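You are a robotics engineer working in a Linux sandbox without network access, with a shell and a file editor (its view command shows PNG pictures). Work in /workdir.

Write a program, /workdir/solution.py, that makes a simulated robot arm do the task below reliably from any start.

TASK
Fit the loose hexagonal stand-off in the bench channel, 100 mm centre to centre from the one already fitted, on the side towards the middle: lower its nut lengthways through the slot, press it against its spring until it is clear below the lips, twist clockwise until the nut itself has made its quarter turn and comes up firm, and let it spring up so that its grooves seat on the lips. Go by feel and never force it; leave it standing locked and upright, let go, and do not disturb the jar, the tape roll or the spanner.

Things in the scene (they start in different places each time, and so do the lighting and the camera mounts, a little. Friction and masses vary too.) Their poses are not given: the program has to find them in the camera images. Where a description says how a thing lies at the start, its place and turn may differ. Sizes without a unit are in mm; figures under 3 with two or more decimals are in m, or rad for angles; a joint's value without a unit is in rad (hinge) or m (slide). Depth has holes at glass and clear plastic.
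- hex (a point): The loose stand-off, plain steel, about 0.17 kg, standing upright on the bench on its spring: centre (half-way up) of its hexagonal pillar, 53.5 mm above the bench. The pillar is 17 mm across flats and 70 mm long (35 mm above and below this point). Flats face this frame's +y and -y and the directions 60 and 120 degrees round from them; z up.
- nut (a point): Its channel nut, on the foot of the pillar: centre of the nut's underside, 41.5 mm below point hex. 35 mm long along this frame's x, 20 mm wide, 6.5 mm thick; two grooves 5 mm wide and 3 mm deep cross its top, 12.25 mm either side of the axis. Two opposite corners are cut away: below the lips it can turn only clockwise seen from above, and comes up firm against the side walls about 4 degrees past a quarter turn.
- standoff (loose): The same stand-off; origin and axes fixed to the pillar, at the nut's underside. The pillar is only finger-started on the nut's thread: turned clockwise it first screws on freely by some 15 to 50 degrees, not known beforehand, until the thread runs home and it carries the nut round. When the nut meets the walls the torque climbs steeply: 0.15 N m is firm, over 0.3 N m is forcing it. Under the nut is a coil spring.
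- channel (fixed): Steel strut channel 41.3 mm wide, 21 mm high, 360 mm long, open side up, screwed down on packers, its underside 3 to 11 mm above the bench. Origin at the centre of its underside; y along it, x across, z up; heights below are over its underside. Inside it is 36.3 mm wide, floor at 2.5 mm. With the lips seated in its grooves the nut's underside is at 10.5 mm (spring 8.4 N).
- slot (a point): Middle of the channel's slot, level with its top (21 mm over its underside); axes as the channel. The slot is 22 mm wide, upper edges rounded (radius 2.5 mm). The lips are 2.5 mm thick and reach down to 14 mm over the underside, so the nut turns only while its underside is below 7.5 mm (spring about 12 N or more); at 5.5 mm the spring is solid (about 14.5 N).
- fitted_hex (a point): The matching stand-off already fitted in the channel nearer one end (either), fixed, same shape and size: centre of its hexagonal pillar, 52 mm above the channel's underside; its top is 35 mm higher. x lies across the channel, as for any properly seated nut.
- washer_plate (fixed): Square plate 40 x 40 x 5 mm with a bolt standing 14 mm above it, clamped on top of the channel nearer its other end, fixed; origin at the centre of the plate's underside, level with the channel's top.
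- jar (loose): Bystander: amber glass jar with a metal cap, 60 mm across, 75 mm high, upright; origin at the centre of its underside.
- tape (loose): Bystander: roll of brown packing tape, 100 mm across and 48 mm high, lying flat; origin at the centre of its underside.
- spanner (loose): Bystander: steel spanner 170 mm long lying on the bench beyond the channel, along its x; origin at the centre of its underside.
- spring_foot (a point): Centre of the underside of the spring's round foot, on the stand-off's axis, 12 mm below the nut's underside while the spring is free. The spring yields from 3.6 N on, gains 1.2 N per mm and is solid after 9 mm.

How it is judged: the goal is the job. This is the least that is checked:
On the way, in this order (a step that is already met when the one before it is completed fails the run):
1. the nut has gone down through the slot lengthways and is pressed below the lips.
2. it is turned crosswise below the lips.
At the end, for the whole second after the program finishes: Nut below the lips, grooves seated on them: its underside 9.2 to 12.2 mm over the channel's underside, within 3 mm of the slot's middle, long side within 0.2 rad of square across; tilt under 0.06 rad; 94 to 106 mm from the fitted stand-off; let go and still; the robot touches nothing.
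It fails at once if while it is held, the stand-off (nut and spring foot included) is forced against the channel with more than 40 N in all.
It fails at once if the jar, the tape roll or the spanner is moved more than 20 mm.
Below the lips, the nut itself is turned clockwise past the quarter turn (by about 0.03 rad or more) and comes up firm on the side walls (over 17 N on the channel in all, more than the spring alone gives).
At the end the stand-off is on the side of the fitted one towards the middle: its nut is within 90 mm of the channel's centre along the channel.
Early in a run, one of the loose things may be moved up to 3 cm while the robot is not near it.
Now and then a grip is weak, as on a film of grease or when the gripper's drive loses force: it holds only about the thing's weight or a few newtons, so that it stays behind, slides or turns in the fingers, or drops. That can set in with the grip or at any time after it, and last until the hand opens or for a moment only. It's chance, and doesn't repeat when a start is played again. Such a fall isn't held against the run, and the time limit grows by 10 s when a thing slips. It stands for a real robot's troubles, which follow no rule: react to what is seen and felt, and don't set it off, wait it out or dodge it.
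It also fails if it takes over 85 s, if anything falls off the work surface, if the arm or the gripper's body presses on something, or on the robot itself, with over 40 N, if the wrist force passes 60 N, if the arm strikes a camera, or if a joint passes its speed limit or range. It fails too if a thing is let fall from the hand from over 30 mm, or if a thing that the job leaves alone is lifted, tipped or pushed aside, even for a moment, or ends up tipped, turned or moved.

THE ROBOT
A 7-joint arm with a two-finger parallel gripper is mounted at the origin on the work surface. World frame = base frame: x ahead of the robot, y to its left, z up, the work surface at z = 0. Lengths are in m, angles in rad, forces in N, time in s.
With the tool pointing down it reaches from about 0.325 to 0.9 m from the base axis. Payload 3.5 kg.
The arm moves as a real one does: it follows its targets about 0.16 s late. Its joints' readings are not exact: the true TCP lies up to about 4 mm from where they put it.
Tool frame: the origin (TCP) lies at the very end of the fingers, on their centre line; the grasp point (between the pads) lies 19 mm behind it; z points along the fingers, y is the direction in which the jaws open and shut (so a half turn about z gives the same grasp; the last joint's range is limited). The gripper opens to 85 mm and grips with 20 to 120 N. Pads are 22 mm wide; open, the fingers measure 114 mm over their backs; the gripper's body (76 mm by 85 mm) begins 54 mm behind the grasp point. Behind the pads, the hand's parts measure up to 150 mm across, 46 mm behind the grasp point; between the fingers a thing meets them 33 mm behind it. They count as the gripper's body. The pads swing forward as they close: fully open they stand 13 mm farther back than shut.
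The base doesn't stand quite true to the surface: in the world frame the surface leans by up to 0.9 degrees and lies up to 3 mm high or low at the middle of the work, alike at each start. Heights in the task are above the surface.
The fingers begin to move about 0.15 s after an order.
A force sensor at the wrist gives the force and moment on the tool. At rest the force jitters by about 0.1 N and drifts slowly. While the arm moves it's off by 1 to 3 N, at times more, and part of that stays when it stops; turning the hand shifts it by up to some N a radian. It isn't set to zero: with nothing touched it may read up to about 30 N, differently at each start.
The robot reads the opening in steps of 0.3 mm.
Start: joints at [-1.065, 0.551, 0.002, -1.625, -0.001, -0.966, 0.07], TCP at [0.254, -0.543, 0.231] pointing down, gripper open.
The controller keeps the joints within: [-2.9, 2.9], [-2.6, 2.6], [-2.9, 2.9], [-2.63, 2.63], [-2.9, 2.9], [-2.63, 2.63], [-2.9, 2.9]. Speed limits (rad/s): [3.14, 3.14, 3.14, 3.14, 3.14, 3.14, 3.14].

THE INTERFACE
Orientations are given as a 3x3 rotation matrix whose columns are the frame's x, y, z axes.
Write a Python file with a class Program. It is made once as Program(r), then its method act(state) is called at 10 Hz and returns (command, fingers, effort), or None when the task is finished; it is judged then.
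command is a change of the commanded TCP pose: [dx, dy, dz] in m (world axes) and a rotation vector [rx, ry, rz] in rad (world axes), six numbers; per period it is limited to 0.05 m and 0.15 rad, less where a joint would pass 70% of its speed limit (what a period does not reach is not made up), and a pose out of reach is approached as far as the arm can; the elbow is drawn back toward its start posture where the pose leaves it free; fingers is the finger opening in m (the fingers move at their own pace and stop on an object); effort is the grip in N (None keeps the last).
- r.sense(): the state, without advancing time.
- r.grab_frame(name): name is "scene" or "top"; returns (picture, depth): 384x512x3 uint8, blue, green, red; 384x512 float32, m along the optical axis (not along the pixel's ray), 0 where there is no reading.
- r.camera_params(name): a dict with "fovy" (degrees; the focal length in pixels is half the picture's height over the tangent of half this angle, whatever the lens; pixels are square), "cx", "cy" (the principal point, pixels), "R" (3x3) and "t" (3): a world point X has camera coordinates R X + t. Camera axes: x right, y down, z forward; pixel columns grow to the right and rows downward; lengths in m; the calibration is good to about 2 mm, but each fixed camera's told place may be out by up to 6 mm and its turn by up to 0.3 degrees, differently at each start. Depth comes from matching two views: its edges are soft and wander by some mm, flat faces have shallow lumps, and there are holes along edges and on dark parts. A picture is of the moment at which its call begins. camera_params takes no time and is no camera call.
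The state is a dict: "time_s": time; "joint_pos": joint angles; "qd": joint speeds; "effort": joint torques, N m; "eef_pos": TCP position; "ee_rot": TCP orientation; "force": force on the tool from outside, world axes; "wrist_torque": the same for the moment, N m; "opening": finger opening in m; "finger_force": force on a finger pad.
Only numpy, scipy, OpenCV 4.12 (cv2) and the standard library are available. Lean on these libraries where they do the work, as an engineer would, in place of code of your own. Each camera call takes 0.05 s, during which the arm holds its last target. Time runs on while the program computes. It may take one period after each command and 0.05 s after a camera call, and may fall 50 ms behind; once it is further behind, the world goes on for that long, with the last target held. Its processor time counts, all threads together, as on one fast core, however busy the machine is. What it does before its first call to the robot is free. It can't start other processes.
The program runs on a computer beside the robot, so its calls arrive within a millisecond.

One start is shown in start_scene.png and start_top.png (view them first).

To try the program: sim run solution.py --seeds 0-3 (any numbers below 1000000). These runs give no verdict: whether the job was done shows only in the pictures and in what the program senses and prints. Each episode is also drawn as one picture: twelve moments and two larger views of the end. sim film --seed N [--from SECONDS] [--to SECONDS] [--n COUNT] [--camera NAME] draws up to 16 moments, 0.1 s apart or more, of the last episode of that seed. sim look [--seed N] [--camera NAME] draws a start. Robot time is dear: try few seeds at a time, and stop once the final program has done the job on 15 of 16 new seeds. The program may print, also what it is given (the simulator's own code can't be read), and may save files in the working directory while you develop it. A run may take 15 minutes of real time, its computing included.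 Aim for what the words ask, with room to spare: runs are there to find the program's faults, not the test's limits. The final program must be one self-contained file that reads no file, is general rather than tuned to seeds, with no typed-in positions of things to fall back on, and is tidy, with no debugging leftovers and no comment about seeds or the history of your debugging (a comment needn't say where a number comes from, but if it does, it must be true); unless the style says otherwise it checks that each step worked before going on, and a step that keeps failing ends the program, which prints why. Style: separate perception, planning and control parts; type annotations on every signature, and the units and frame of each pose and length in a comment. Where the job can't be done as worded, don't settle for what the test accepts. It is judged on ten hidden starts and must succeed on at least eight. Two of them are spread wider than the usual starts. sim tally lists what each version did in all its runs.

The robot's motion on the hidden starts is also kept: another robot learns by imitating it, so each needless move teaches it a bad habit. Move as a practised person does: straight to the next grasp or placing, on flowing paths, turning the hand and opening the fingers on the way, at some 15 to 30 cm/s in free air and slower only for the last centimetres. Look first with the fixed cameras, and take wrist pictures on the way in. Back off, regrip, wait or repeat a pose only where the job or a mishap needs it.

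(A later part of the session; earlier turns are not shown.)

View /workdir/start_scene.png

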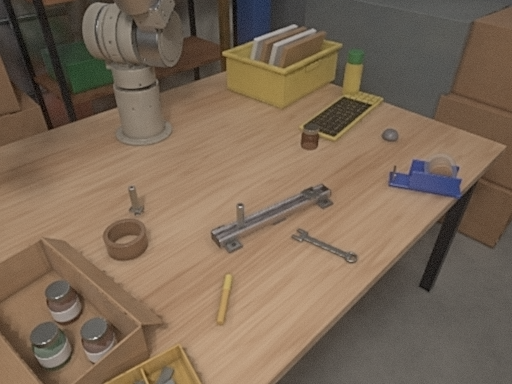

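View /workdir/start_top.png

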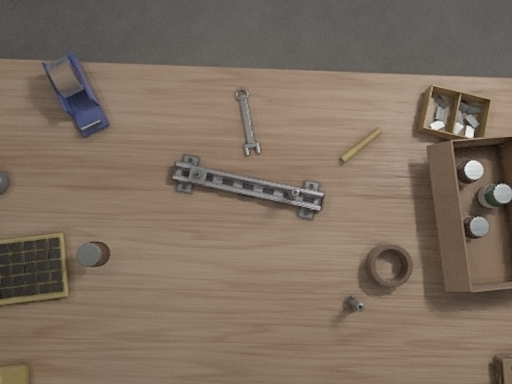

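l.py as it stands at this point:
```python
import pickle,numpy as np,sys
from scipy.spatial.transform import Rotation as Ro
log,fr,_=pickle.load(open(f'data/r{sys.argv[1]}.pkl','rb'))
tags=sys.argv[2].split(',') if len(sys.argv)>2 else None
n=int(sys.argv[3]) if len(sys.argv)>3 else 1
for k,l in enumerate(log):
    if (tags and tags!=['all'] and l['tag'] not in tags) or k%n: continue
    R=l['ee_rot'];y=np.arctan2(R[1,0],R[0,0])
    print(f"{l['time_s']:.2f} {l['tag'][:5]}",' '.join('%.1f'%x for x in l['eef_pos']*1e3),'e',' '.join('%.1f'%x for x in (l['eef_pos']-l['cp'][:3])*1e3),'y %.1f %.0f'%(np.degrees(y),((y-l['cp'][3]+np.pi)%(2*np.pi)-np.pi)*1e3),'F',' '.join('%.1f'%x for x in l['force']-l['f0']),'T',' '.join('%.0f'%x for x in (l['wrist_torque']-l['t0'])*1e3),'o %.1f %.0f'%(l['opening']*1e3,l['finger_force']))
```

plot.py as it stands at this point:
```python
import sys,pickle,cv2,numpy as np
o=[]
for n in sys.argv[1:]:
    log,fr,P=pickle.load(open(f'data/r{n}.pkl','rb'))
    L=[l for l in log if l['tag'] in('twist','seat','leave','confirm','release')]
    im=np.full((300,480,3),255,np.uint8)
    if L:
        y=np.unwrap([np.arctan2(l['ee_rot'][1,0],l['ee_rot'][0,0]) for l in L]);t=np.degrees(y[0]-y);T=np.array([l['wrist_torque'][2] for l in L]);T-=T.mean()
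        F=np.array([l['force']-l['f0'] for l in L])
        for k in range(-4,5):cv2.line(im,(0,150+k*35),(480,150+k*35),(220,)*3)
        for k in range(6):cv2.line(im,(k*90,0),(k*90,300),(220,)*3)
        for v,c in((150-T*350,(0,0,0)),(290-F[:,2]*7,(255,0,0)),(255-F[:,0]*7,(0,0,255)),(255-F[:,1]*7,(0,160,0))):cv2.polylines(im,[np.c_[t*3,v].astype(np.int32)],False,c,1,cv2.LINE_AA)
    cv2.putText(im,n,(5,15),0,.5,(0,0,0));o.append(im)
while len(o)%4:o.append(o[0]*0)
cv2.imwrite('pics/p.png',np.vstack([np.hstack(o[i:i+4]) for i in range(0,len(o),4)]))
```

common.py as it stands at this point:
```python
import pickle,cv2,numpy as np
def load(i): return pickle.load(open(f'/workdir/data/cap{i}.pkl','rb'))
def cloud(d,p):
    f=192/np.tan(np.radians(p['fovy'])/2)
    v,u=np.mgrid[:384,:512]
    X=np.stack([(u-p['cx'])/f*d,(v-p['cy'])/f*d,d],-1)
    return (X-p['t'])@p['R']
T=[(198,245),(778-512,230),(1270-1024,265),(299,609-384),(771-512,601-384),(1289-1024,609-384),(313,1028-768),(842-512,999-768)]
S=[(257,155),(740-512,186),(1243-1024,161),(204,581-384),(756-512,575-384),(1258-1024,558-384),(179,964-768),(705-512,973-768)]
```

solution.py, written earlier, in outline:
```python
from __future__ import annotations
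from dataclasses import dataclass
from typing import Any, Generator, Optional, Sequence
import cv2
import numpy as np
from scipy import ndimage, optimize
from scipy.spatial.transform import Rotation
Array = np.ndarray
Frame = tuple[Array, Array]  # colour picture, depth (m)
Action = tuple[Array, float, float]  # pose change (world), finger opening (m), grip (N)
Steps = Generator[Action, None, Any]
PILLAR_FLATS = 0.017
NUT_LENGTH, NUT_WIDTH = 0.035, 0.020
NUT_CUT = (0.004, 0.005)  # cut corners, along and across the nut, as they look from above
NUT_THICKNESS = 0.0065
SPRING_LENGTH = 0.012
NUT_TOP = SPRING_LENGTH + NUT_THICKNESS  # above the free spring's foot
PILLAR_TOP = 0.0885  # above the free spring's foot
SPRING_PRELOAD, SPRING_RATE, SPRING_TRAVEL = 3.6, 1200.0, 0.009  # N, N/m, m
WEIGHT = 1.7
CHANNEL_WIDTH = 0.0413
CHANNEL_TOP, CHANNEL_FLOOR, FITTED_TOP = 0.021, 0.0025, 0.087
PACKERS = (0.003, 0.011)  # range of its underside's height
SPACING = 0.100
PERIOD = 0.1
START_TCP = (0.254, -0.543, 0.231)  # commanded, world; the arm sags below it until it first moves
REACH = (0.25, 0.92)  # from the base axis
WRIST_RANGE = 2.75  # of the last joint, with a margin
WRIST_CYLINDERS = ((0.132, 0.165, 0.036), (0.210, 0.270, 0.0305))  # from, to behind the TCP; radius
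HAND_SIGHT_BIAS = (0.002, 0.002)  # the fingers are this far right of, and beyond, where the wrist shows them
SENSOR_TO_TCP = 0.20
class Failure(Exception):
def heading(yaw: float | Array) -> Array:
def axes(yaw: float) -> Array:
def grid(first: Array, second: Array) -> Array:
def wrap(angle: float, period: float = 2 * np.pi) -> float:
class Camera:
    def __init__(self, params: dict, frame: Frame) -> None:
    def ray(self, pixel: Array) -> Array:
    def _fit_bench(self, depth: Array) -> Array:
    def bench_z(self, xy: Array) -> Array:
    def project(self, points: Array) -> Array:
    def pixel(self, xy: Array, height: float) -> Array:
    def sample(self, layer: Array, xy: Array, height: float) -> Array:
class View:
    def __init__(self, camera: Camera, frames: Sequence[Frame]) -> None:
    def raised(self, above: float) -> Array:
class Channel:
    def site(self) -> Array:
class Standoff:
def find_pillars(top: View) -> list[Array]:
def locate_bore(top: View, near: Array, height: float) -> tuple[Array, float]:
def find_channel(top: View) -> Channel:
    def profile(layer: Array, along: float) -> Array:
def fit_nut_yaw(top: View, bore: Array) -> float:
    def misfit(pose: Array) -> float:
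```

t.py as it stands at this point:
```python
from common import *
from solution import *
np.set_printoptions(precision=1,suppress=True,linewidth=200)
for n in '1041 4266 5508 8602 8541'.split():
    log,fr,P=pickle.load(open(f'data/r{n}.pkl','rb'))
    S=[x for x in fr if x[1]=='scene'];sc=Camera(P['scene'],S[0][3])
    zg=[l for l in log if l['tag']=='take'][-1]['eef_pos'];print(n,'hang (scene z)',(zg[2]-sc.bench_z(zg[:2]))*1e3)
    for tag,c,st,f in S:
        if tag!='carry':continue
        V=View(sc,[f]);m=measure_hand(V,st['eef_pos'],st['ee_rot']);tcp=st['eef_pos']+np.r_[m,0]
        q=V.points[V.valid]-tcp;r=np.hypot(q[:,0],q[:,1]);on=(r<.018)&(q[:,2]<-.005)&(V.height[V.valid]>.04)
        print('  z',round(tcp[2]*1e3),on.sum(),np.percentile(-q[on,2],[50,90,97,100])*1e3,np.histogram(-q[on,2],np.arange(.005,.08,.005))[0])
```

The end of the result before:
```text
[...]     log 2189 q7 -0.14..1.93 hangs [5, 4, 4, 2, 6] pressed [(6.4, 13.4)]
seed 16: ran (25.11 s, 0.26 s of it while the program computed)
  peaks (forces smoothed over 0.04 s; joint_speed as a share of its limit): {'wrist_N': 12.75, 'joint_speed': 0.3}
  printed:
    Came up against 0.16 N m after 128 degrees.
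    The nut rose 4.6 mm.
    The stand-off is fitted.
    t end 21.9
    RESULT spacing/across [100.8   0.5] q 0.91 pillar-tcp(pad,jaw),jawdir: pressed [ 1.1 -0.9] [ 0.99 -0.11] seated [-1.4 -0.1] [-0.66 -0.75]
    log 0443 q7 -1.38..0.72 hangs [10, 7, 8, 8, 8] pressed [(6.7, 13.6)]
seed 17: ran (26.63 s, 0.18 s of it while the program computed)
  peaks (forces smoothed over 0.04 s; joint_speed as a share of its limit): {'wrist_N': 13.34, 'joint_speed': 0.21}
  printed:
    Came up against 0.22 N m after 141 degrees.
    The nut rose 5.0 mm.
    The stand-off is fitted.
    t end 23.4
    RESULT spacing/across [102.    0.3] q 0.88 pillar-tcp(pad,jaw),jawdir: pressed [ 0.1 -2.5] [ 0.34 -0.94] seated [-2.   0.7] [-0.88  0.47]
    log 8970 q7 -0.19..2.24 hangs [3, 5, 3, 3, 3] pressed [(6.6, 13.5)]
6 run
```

```bash
cd /workdir; for n in 2189 8541 8970; do echo == $n; python3 l.py $n twist,ease_off | tail -19 | cut -d' ' -f1,2,10-; done; echo; python3 l.py 8602 press,enter | cut -d' ' -f1,2,5-9,13-; sed -i "s/'confirm'/'ease_off'/" plot.py; python3 plot.py 8602 8541 4095 2189 0443 8970
cat > t.py <<'E'
from common import *
from solution import *
np.set_printoptions(precision=1,suppress=True,linewidth=200)
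R={}
for n in '1041 4266 5508 8602 8541 4095 2189 0443 8970'.split():
    log,fr,P=pickle.load(open(f'data/r{n}.pkl','rb'))
    S=[x for x in fr if x[1]=='scene'];sc=Camera(P['scene'],S[0][3]);tc=Camera(P['top'],fr[0][3]);b=(sc.bench+tc.bench)/2
    for tag,c,st,f in S:
        if tag not in('carry','close'):continue
        V=View(sc,[f]);m=measure_hand(V,st['eef_pos'],st['ee_rot']);tcp=st['eef_pos']
        if m is None: continue
        foot=tcp[2]-b@np.r_[tcp[:2],1]-GRIP_HEIGHT
        p=V.raised(.037 if tcp[0]>.57 else .008);r=np.linalg.norm(p[:,:2]-tcp[:2]-m,axis=1)
        for rad in(.009,.012,.018):
            for k in(3,8,15):
                h=np.sort(p[r<rad,2]);R.setdefault((rad,k),[]).append((foot-h[k])*1e3 if len(h)>k else np.nan)
for k,v in R.items():v=np.array(v);print(k,np.nanmean(v).round(1),np.nanstd(v).round(1),np.nanmin(v).round(1),np.nanmax(v).round(1),np.isnan(v).sum(),len(v))
E
python3 t.py
```

View /workdir/pics/p.png

```text
== 2189
16.52 twist y -101.2 21 F -1.1 -1.0 13.8 T -447 400 -37 o 15.8 79
16.62 twist y -102.0 21 F -1.0 -1.2 13.7 T -448 396 -45 o 15.8 79
16.72 twist y -102.8 21 F -0.8 -1.0 14.4 T -437 402 -48 o 15.8 79
16.82 twist y -103.6 21 F -0.7 -1.4 14.4 T -441 404 -37 o 15.8 79
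16.92 twist y -104.4 21 F -0.9 -1.4 14.0 T -419 416 -38 o 15.8 79
17.02 twist y -105.2 21 F -0.7 -1.1 14.4 T -421 411 -41 o 15.8 79
17.12 twist y -106.0 21 F -0.6 -0.9 14.1 T -414 419 -52 o 15.8 79
17.22 twist y -106.8 21 F -0.9 -0.9 13.9 T -415 433 -43 o 15.8 79
17.32 twist y -107.6 21 F -1.1 -1.3 13.9 T -403 428 -55 o 15.8 79
17.42 twist y -108.4 21 F -1.3 -1.4 13.9 T -393 428 -32 o 15.8 79
17.52 twist y -109.2 21 F -1.0 -1.3 13.7 T -400 438 8 o 15.8 79
17.62 twist y -109.9 22 F -1.1 -0.9 14.2 T -398 455 56 o 15.8 79
17.72 ease_ y -110.7 16 F -1.1 -0.8 14.0 T -411 468 106 o 15.8 78
17.82 ease_ y -111.1 7 F -1.0 -0.8 14.4 T -396 481 149 o 15.8 78
17.92 ease_ y -111.3 4 F -1.1 -1.0 14.4 T -388 467 174 o 15.8 78
18.02 ease_ y -111.3 -12 F -1.1 -0.8 14.6 T -398 479 161 o 15.8 78
18.12 ease_ y -110.7 -34 F -1.1 -0.9 15.1 T -393 471 42 o 15.8 79
18.22 ease_ y -109.7 -32 F -0.7 -0.9 14.6 T -336 437 -91 o 15.8 80
18.32 ease_ y -108.7 -15 F -0.8 -0.8 14.0 T -332 405 -81 o 15.8 80
== 8541
17.98 twist y -41.7 23 F -1.9 0.6 14.3 T 399 346 -172 o 15.6 80
18.08 twist y -42.5 23 F -1.7 0.6 14.4 T 405 350 -118 o 15.6 80
18.18 twist y -43.2 16 F -1.7 0.4 14.4 T 410 361 -134 o 15.6 80
18.28 twist y -43.8 20 F -1.9 0.8 14.2 T 442 363 -93 o 15.6 80
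18.38 twist y -44.4 15 F -1.8 1.1 14.0 T 415 386 -100 o 15.6 80
18.48 twist y -44.9 13 F -1.9 0.7 14.0 T 421 387 -83 o 15.6 80
18.58 twist y -45.3 12 F -2.0 0.9 14.1 T 454 368 -73 o 15.6 80
18.68 twist y -45.7 11 F -1.9 0.8 13.8 T 469 374 -80 o 15.6 80
18.78 twist y -46.0 11 F -1.8 0.8 14.0 T 482 377 -82 o 15.6 80
18.88 twist y -46.4 11 F -1.8 1.1 14.1 T 490 386 -93 o 15.6 80
18.98 twist y -46.7 11 F -1.8 0.8 13.7 T 468 373 -60 o 15.6 80
19.08 twist y -47.1 11 F -1.7 0.8 14.2 T 463 376 -75 o 15.6 80
19.18 ease_ y -47.4 12 F -1.8 1.0 14.0 T 494 355 -30 o 15.6 80
19.28 ease_ y -47.7 6 F -1.8 1.0 14.1 T 489 367 -16 o 15.6 80
19.38 ease_ y -47.8 4 F -1.5 1.1 14.2 T 487 348 11 o 15.6 80
19.48 ease_ y -47.8 -12 F -1.8 0.9 14.2 T 457 351 -21 o 15.6 80
19.58 ease_ y -47.2 -33 F -1.8 1.0 14.5 T 463 341 -126 o 15.6 80
19.68 ease_ y -46.1 -31 F -1.5 1.0 14.0 T 513 315 -235 o 15.6 80
19.78 ease_ y -45.1 -13 F -1.5 1.1 13.8 T 515 291 -237 o 15.6 80
== 8970
18.43 twist y -116.1 22 F -1.6 0.5 14.4 T -180 400 -633 o 16.4 81
18.53 twist y -116.9 22 F -1.5 0.7 14.7 T -156 426 -619 o 16.4 81
18.63 twist y -117.7 15 F -1.9 0.9 14.7 T -144 442 -614 o 16.4 81
18.73 twist y -118.2 12 F -2.1 0.9 14.9 T -122 466 -614 o 16.4 81
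18.83 twist y -118.6 11 F -2.0 1.1 14.6 T -113 458 -593 o 16.4 81
18.93 twist y -119.0 10 F -1.8 1.0 14.6 T -112 471 -627 o 16.4 81
19.03 twist y -119.3 10 F -1.7 1.2 14.2 T -109 452 -631 o 16.4 81
19.13 twist y -119.7 10 F -1.9 0.9 14.3 T -97 449 -617 o 16.4 81
19.23 twist y -120.0 10 F -1.8 1.1 14.2 T -80 460 -621 o 16.4 81
19.33 twist y -120.4 10 F -1.9 1.2 14.4 T -77 460 -615 o 16.4 81
19.43 twist y -120.7 10 F -1.8 1.0 14.4 T -69 457 -615 o 16.4 81
19.53 twist y -121.1 10 F -1.8 1.0 14.2 T -62 455 -615 o 16.4 81
19.63 ease_ y -121.4 10 F -1.6 0.9 14.2 T -55 449 -570 o 16.4 81
19.73 ease_ y -121.7 5 F -1.8 1.2 14.2 T -46 451 -573 o 16.4 81
19.83 ease_ y -121.8 3 F -1.9 1.2 14.2 T -49 443 -558 o 16.4 82
19.93 ease_ y -121.8 -13 F -1.8 1.0 14.2 T -79 439 -581 o 16.4 81
20.03 ease_ y -121.2 -35 F -2.1 1.1 14.3 T -61 412 -657 o 16.4 81
20.13 ease_ y -120.1 -32 F -1.6 1.0 14.0 T -34 379 -767 o 16.4 80
20.23 ease_ y -119.1 -15 F -1.3 1.1 13.6 T -41 330 -756 o 16.4 79

14.08 press 83.2 e 0.1 -0.4 2.2 F 0.0 0.0 0.0 T 0 -0 0 o 16.1 62
14.18 press 81.8 e 0.2 -0.3 2.2 F -0.3 -0.0 0.1 T -8 -1 1 o 16.1 62
14.28 press 80.6 e 0.4 -0.3 2.6 F -0.1 -0.1 0.3 T -12 -2 -8 o 16.1 62
14.38 press 79.2 e 0.4 -0.3 2.6 F -0.1 0.1 0.1 T -2 -3 -5 o 16.1 62
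14.48 press 77.6 e 0.4 -0.4 2.6 F -0.0 -0.0 0.1 T 3 2 11 o 16.1 62
14.58 press 76.1 e 0.4 -0.4 2.5 F -0.1 0.2 -0.2 T -6 -8 2 o 16.1 62
14.68 press 74.6 e 0.4 -0.4 2.5 F -0.1 0.1 -0.1 T -4 -1 -1 o 16.1 62
14.78 press 73.1 e 0.4 -0.4 2.5 F -0.0 -0.2 0.1 T 7 5 -3 o 16.1 62
14.88 press 71.6 e 0.3 -0.3 1.8 F -0.1 -0.0 0.1 T -2 1 4 o 16.1 62
14.98 press 70.5 e 0.3 -0.4 1.4 F -0.1 -0.1 -0.1 T 4 1 2 o 16.1 62
15.08 press 69.8 e 0.4 -0.4 1.4 F 0.0 -0.1 0.0 T 3 -3 8 o 16.1 62
15.18 press 69.2 e 0.4 -0.4 1.4 F -0.1 0.1 -0.1 T -6 -11 -3 o 16.1 62
15.28 press 68.4 e 0.4 -0.4 1.4 F 0.0 -0.1 -0.1 T -1 -2 1 o 16.1 62
15.38 press 67.7 e 0.4 -0.4 1.4 F 0.1 0.1 -0.2 T -1 6 -3 o 16.1 62
15.48 press 67.1 e 0.5 -0.4 1.5 F 0.0 0.4 2.0 T 43 86 -14 o 16.1 62
15.58 press 66.8 e 0.6 -0.5 1.9 F -0.7 0.5 5.5 T 92 282 -14 o 16.1 62
15.68 enter 66.5 e 0.6 -0.7 2.2 F -1.6 0.4 8.6 T 56 457 -32 o 16.1 62
15.78 enter 65.9 e 0.6 -0.8 -0.5 F -1.5 0.3 8.6 T 27 381 -20 o 16.1 62
15.88 enter 66.1 e 0.6 -0.7 -0.8 F -1.3 -0.4 3.7 T -121 323 -0 o 16.1 62
15.98 enter 66.5 e 0.7 -0.5 -1.4 F 0.1 0.2 0.1 T -39 -27 -6 o 16.1 61
16.08 enter 67.5 e 0.5 -0.1 -1.0 F -0.0 0.5 0.4 T 11 5 -2 o 16.1 61
16.18 enter 68.3 e 0.6 -0.3 -0.1 F 0.2 0.3 0.2 T -6 15 2 o 16.1 61
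16.28 enter 68.6 e 0.6 -0.2 0.1 F 0.4 0.0 0.3 T 3 27 -2 o 16.1 61
16.38 press 68.6 e 0.4 -0.1 0.1 F 0.0 0.0 0.0 T 0 0 0 o 16.1 61
16.48 press 68.6 e 0.4 -0.3 0.8 F -0.1 0.1 -0.1 T -6 -3 -1 o 16.1 61
16.58 press 68.3 e 0.3 -0.4 1.3 F -0.0 0.1 -0.0 T -5 -4 -0 o 16.1 61
16.68 press 67.7 e -0.0 -0.5 1.3 F 0.1 -0.1 0.2 T -0 4 10 o 16.1 61
16.78 press 67.0 e 0.0 -0.5 1.3 F 0.1 0.1 0.2 T 4 1 -7 o 16.1 61
16.88 press 66.3 e 0.2 -0.4 1.3 F -0.4 -0.1 0.6 T 6 20 6 o 16.1 61
16.98 press 65.8 e 0.5 -0.5 1.5 F -0.3 -0.1 1.8 T 21 24 -11 o 16.1 61
17.08 press 65.3 e 0.6 -0.5 1.8 F -0.4 -0.1 3.2 T 24 43 -12 o 16.1 61
17.18 press 64.8 e 0.8 -0.4 1.9 F -0.4 0.3 2.9 T 32 54 -18 o 16.1 62
17.28 press 63.4 e 0.5 -0.4 1.2 F 0.4 -0.4 -0.1 T -31 -188 0 o 16.1 61
17.38 press 62.6 e 0.5 -0.4 1.1 F 0.4 -0.2 0.2 T -57 -205 -5 o 16.1 61
17.48 press 62.0 e 0.5 -0.4 1.2 F 0.2 -0.3 0.0 T -44 -198 -8 o 16.1 61
17.58 press 61.4 e 0.5 -0.4 1.3 F 0.7 -0.3 0.3 T -25 -189 -6 o 16.1 61
17.68 press 60.7 e 0.4 -0.4 1.4 F 0.5 -0.5 0.5 T -28 -180 -4 o 16.1 61
17.78 press 60.1 e 0.4 -0.4 1.4 F 0.1 -0.1 3.1 T 8 -158 -6 o 16.1 61
17.88 press 59.8 e 0.5 -0.4 1.9 F -0.7 -0.1 4.4 T 58 84 0 o 16.1 62
17.98 press 59.1 e 0.5 -0.4 1.8 F -0.7 0.3 5.4 T 107 114 -11 o 16.1 62
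18.08 press 58.3 e 0.5 -0.4 1.7 F -1.0 0.5 5.9 T 104 144 -10 o 16.1 62
18.18 press 57.6 e 0.5 -0.4 1.7 F -0.9 0.4 6.6 T 134 180 -3 o 16.1 62
18.28 press 56.9 e 0.6 -0.4 1.7 F -1.1 0.8 7.5 T 148 189 -10 o 16.1 62
18.38 press 56.3 e 0.6 -0.5 1.8 F -1.1 0.6 8.3 T 155 244 -8 o 16.1 62
18.48 press 55.6 e 0.6 -0.5 1.9 F -1.4 0.7 8.8 T 137 270 -4 o 16.1 63
18.58 press 55.0 e 0.7 -0.6 1.9 F -1.4 0.2 8.3 T 113 264 8 o 16.1 63
18.68 press 54.2 e 0.7 -0.6 1.8 F -0.7 -0.0 8.0 T 95 195 -6 o 16.1 63
18.78 press 53.5 e 0.7 -0.6 1.8 F -0.6 0.4 8.1 T 73 182 -6 o 16.1 63
18.88 press 52.8 e 0.7 -0.6 1.8 F -0.7 0.2 8.3 T 79 175 -3 o 16.1 63
18.98 press 52.1 e 0.7 -0.6 1.9 F -0.6 0.2 8.2 T 69 189 -6 o 16.1 63
19.08 press 51.4 e 0.7 -0.6 1.8 F -0.9 0.2 8.1 T 71 180 -5 o 16.1 63
19.18 press 50.7 e 0.8 -0.6 1.8 F -0.9 0.4 8.0 T 55 171 -15 o 16.1 63
19.28 press 50.0 e 0.8 -0.6 1.9 F -0.9 0.5 8.7 T 77 199 -14 o 15.8 78
19.38 press 49.4 e 0.8 -0.6 2.0 F -0.8 0.5 9.6 T 81 246 -19 o 15.8 78
19.48 press 48.8 e 0.8 -0.6 2.1 F -1.1 0.7 10.1 T 93 274 -14 o 15.8 78
19.58 press 48.2 e 0.9 -0.6 2.2 F -1.4 0.6 10.6 T 114 282 -7 o 15.8 78
19.68 press 47.6 e 1.0 -0.7 2.2 F -1.2 0.7 11.5 T 131 329 -12 o 15.8 78
19.78 press 47.1 e 1.0 -0.7 2.1 F -1.4 0.5 12.0 T 148 345 -6 o 15.8 78
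19.88 press 46.6 e 1.1 -0.7 2.0 F -1.6 0.6 12.5 T 154 359 -12 o 15.8 78
19.98 press 46.3 e 1.2 -0.7 2.0 F -1.5 0.8 12.9 T 154 358 -13 o 15.8 78
(0.009, 3) 5.1 13.9 -13.8 40.8 0 43
(0.009, 8) -5.9 12.8 -20.7 30.6 0 43
(0.009, 15) -15.6 12.8 -37.6 26.1 0 43
(0.012, 3) 8.1 14.0 -7.1 43.6 0 43
(0.012, 8) 0.6 14.5 -15.9 38.4 0 43
(0.012, 15) -6.8 14.2 -18.2 34.1 0 43
(0.018, 3) 10.0 14.8 -1.3 48.6 0 43
(0.018, 8) 4.4 15.7 -8.4 46.9 0 43
(0.018, 15) -0.7 16.3 -13.4 44.5 0 43
```

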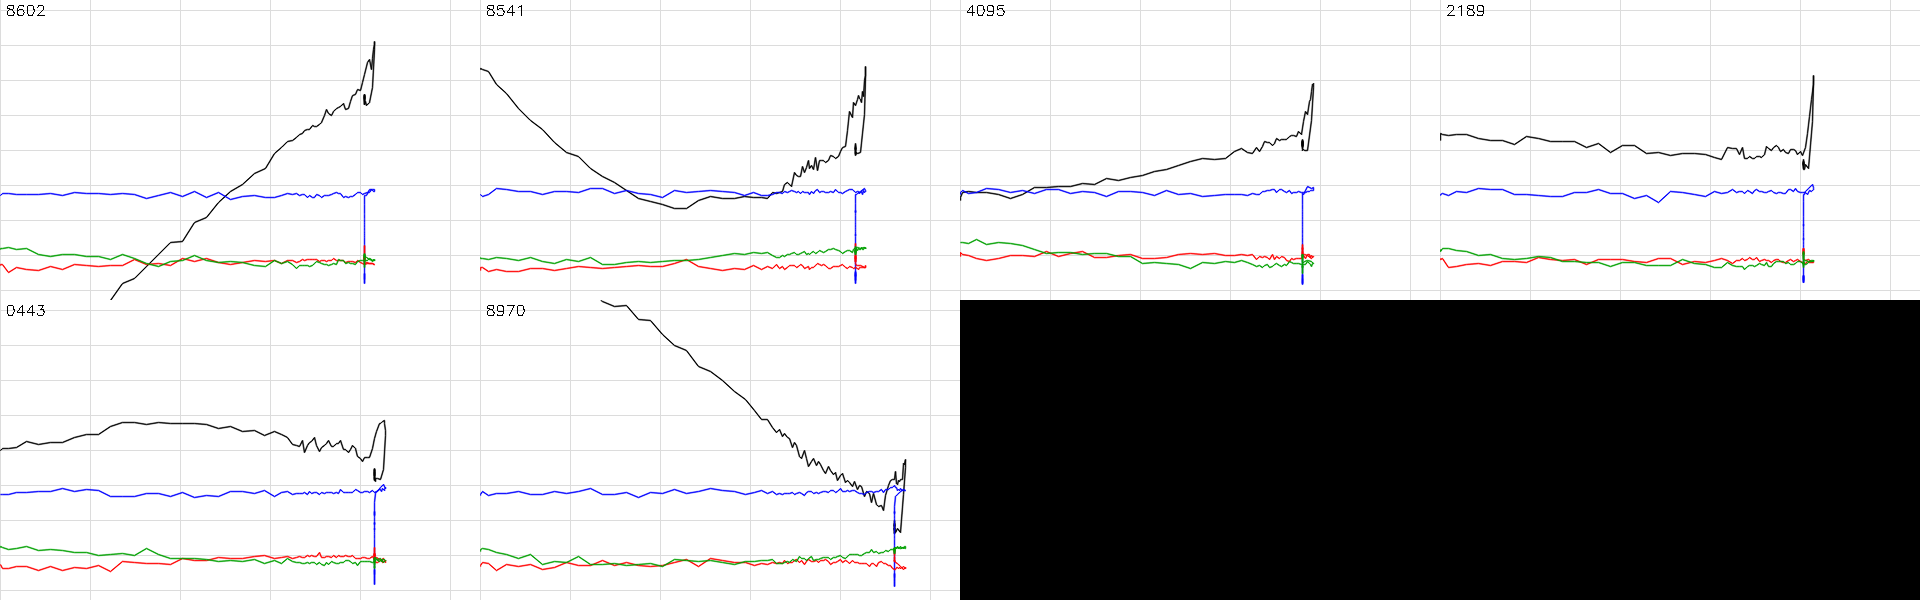

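```bash
cd /workdir; python3 l.py 8602 close,carry,set_down,open | awk '{print $1,$2,$5,$16,$(NF-1),$NF}' | tr '\n' ';'; echo; cat > t.py <<'E'
from common import *
from solution import *
np.set_printoptions(precision=0,suppress=True,linewidth=200)
R={};H=[]
for n in '1041 4266 5508 8602 8541 4095 2189 0443 8970'.split():
    log,fr,P=pickle.load(open(f'data/r{n}.pkl','rb'))
    S=[x for x in fr if x[1]=='scene'];sc=Camera(P['scene'],S[0][3]);tc=Camera(P['top'],fr[0][3]);b=(sc.bench+tc.bench)/2
    site=[l for l in log if l['tag']=='press'][0]['eef_pos']
    for tag,c,st,f in S:
        if tag not in('carry','close') or n=='1041':continue
        V=View(sc,[f]);m=measure_hand(V,st['eef_pos'],st['ee_rot']);tcp=st['eef_pos']
        if m is None: continue
        foot=tcp[2]-b@np.r_[tcp[:2],1]-GRIP_HEIGHT
        p=V.raised(foot-.02 if np.linalg.norm((tcp-site)[:2])>.05 else max(foot-.02,.037));r=np.linalg.norm(p[:,:2]-tcp[:2]-m,axis=1)
        for rad in(.009,.012,.018):
            for k in(3,8,15,25):
                h=np.sort(p[r<rad,2]);R.setdefault((rad,k),[]).append((foot-h[k])*1e3 if len(h)>k else np.nan)
    L=[l for l in log if l['tag']=='twist']
    y=np.unwrap([np.arctan2(l['ee_rot'][1,0],l['ee_rot'][0,0]) for l in L]);t=y[0]-y;T=np.array([l['wrist_torque'][2] for l in L])
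    z=[l for l in log if l['tag']=='seat'][6:];H.append((n,t,T,np.mean([l['wrist_torque'][2] for l in z])))
for k,v in R.items():v=np.array(v);print(k,np.nanmean(v).round(1),np.nanstd(v).round(1),np.nanmin(v).round(1),np.nanmax(v).round(1),np.isnan(v).sum(),len(v))
for gap,win,deg in((.12,.9,2),(.18,1.1,2),(.18,1.5,2),(.18,.6,1),(.18,1.5,'s'),(.18,2.5,'s'),(.25,1.5,'s')):
    pre=[];end=[]
    for n,t,T,z in H:
        e=[]
        for i in range(len(t)):
            if t[i]<1.65:continue
            f=(t>t[i]-win)&(t<t[i]-gap);w=np.sqrt(np.clip(np.gradient(t),.005,.03))[f];u=t[f]-t[i]
            A=np.vander(u,deg+1) if deg!='s' else np.c_[np.sin(u),np.cos(u)-1,np.ones(len(u))]
            b=np.linalg.lstsq(A*w[:,None],T[f]*w,rcond=None)[0][-1]
            if t[i]<t[-1]-.16:e.append(T[i]-b)
        pre+=e;end.append(b-z)
    print(gap,win,deg,'pre sd,min,max',np.array([np.std(pre),min(pre),max(pre)])*1e3,'baseline-released',np.array(end)*1e3)
E
python3 t.py
```

```text
4.03 close 58.1 -2.9 50.1 0;4.13 close 54.1 -3.3 50.1 0;4.23 close 52.9 -3.1 44.1 0;4.33 close 53.0 -3.2 29.4 0;4.43 carry 53.0 0.0 16.4 78;4.53 carry 53.0 -0.2 16.4 78;4.63 carry 54.0 -5.1 16.4 78;4.73 carry 59.6 -5.0 16.4 78;4.83 carry 69.2 -3.7 16.4 78;4.93 carry 79.7 -3.8 16.4 78;5.03 carry 88.6 -3.3 16.4 78;5.13 set_d 93.8 -3.6 16.4 78;5.28 set_d 95.1 -3.8 16.4 78;5.38 set_d 94.4 -3.6 16.4 78;5.48 set_d 91.4 -3.5 16.4 78;5.58 set_d 86.5 -4.3 16.4 78;5.68 set_d 80.9 -4.7 16.4 78;5.78 set_d 76.2 0.0 16.4 78;5.88 set_d 73.5 -0.1 16.4 78;5.98 set_d 72.1 -0.1 16.4 78;6.08 set_d 71.0 0.0 16.4 78;6.18 set_d 69.7 0.2 16.4 78;6.28 set_d 68.4 -0.0 16.4 78;6.38 set_d 67.1 -0.3 16.4 78;6.48 set_d 65.8 0.0 16.4 78;6.58 set_d 64.7 -0.1 16.4 78;6.68 set_d 63.5 0.2 16.4 78;6.78 set_d 62.3 0.4 16.4 78;6.88 set_d 61.1 -0.1 16.4 78;6.98 set_d 59.9 0.2 16.4 78;7.08 set_d 58.7 0.0 16.4 78;7.18 set_d 57.5 0.2 16.4 78;7.28 set_d 56.3 0.1 16.4 78;7.38 set_d 55.1 0.4 16.4 78;7.48 set_d 53.9 0.1 16.4 78;7.58 set_d 52.9 4.3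 16.4 78;7.68 open 52.0 4.6 16.4 78;7.78 open 52.3 4.8 16.4 78;7.88 open 52.6 1.7 22.5 0;10.73 close 58.2 1.4 50.1 0;10.83 close 54.2 1.4 50.1 0;10.93 close 53.1 1.4 44.1 0;11.03 close 53.0 1.6 29.4 0;11.13 carry 53.0 0.0 16.4 78;11.23 carry 52.9 -0.2 16.4 78;11.33 carry 53.9 -4.9 15.8 79;11.43 carry 59.4 -4.1 15.8 79;11.53 carry 69.0 -3.8 15.8 79;11.63 carry 79.6 -3.6 16.1 63;11.73 carry 88.5 -3.4 16.1 62;11.83 carry 93.8 -3.6 16.1 62;11.98 carry 95.0 -4.5 16.1 62;12.08 carry 95.5 -4.3 16.1 62;12.18 carry 95.7 -4.4 16.1 62;12.28 carry 95.6 -3.8 16.1 62;12.38 carry 95.6 -4.7 16.1 62;12.48 carry 95.6 -3.9 16.1 62;12.58 carry 95.5 -3.5 16.1 62;12.68 carry 95.4 -4.4 16.1 62;12.78 carry 95.4 -3.7 16.1 62;12.88 carry 95.3 -3.1 16.1 62;12.98 carry 95.2 -4.6 16.1 62;13.08 carry 95.1 -3.3 16.1 62;13.18 carry 95.0 -4.7 16.1 62;13.33 carry 94.7 -4.5 16.1 62;13.48 carry 94.1 -4.2 16.1 62;13.63 carry 92.3 -4.1 16.1 62;13.78 carry 90.3 -4.1 16.1 62;13.88 carry 88.3 -3.3 16.1 62;13.98 carry 85.6 -3.9 16.1 62;28.88 open 49.9 1.2 15.8 78;28.98 open 49.9 -2.5 15.8 78;29.08 open 49.7 0.9 21.9 0;
(0.009, 3) -1.1 3.7 -13.8 5.3 0 39
(0.009, 8) -11.1 4.6 -20.7 0.3 0 39
(0.009, 15) -20.3 5.4 -37.6 -5.9 0 39
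(0.009, 25) -52.5 88.3 -424.2 -18.8 1 39
(0.012, 3) 1.4 3.4 -7.1 12.1 0 39
(0.012, 8) -5.9 3.4 -15.9 0.3 0 39
(0.012, 15) -12.9 2.7 -18.2 -5.4 0 39
(0.012, 25) -19.1 2.6 -25.5 -13.4 0 39
(0.018, 3) 3.0 3.6 -3.1 12.1 0 39
(0.018, 8) -2.9 2.9 -8.4 3.8 0 39
(0.018, 15) -8.0 2.5 -13.4 -2.6 0 39
(0.018, 25) -12.9 2.2 -17.3 -6.8 0 39
0.12 0.9 2 pre sd,min,max [ 22. -49.  70.] baseline-released [ 1. 71. 23. 21. 63. 36. 46. 47. 35.]
0.18 1.1 2 pre sd,min,max [ 26. -66.  79.] baseline-released [-24.  78.  24.  36.  67.  27.  59.  45.  46.]
0.18 1.5 2 pre sd,min,max [ 24. -45.  71.] baseline-released [-44.  69.  23.  48.  58.  31.  46.  33.  17.]
0.18 0.6 1 pre sd,min,max [ 27. -32.  96.] baseline-released [ 2. 45. 20. 36. 41. 30. 44. 49. 31.]
0.18 1.5 s pre sd,min,max [ 19. -50.  49.] baseline-released [-24.  66.  27.  27.  50.  25.  46.  37.  37.]
0.18 2.5 s pre sd,min,max [ 17. -47.  39.] baseline-released [-21.  54.  22.  18.  62.  23.  30.  24.  21.]
0.25 1.5 s pre sd,min,max [ 23. -62.  56.] baseline-released [-32.  60.  25.  29.  52.  22.  33.  33.  37.]
```

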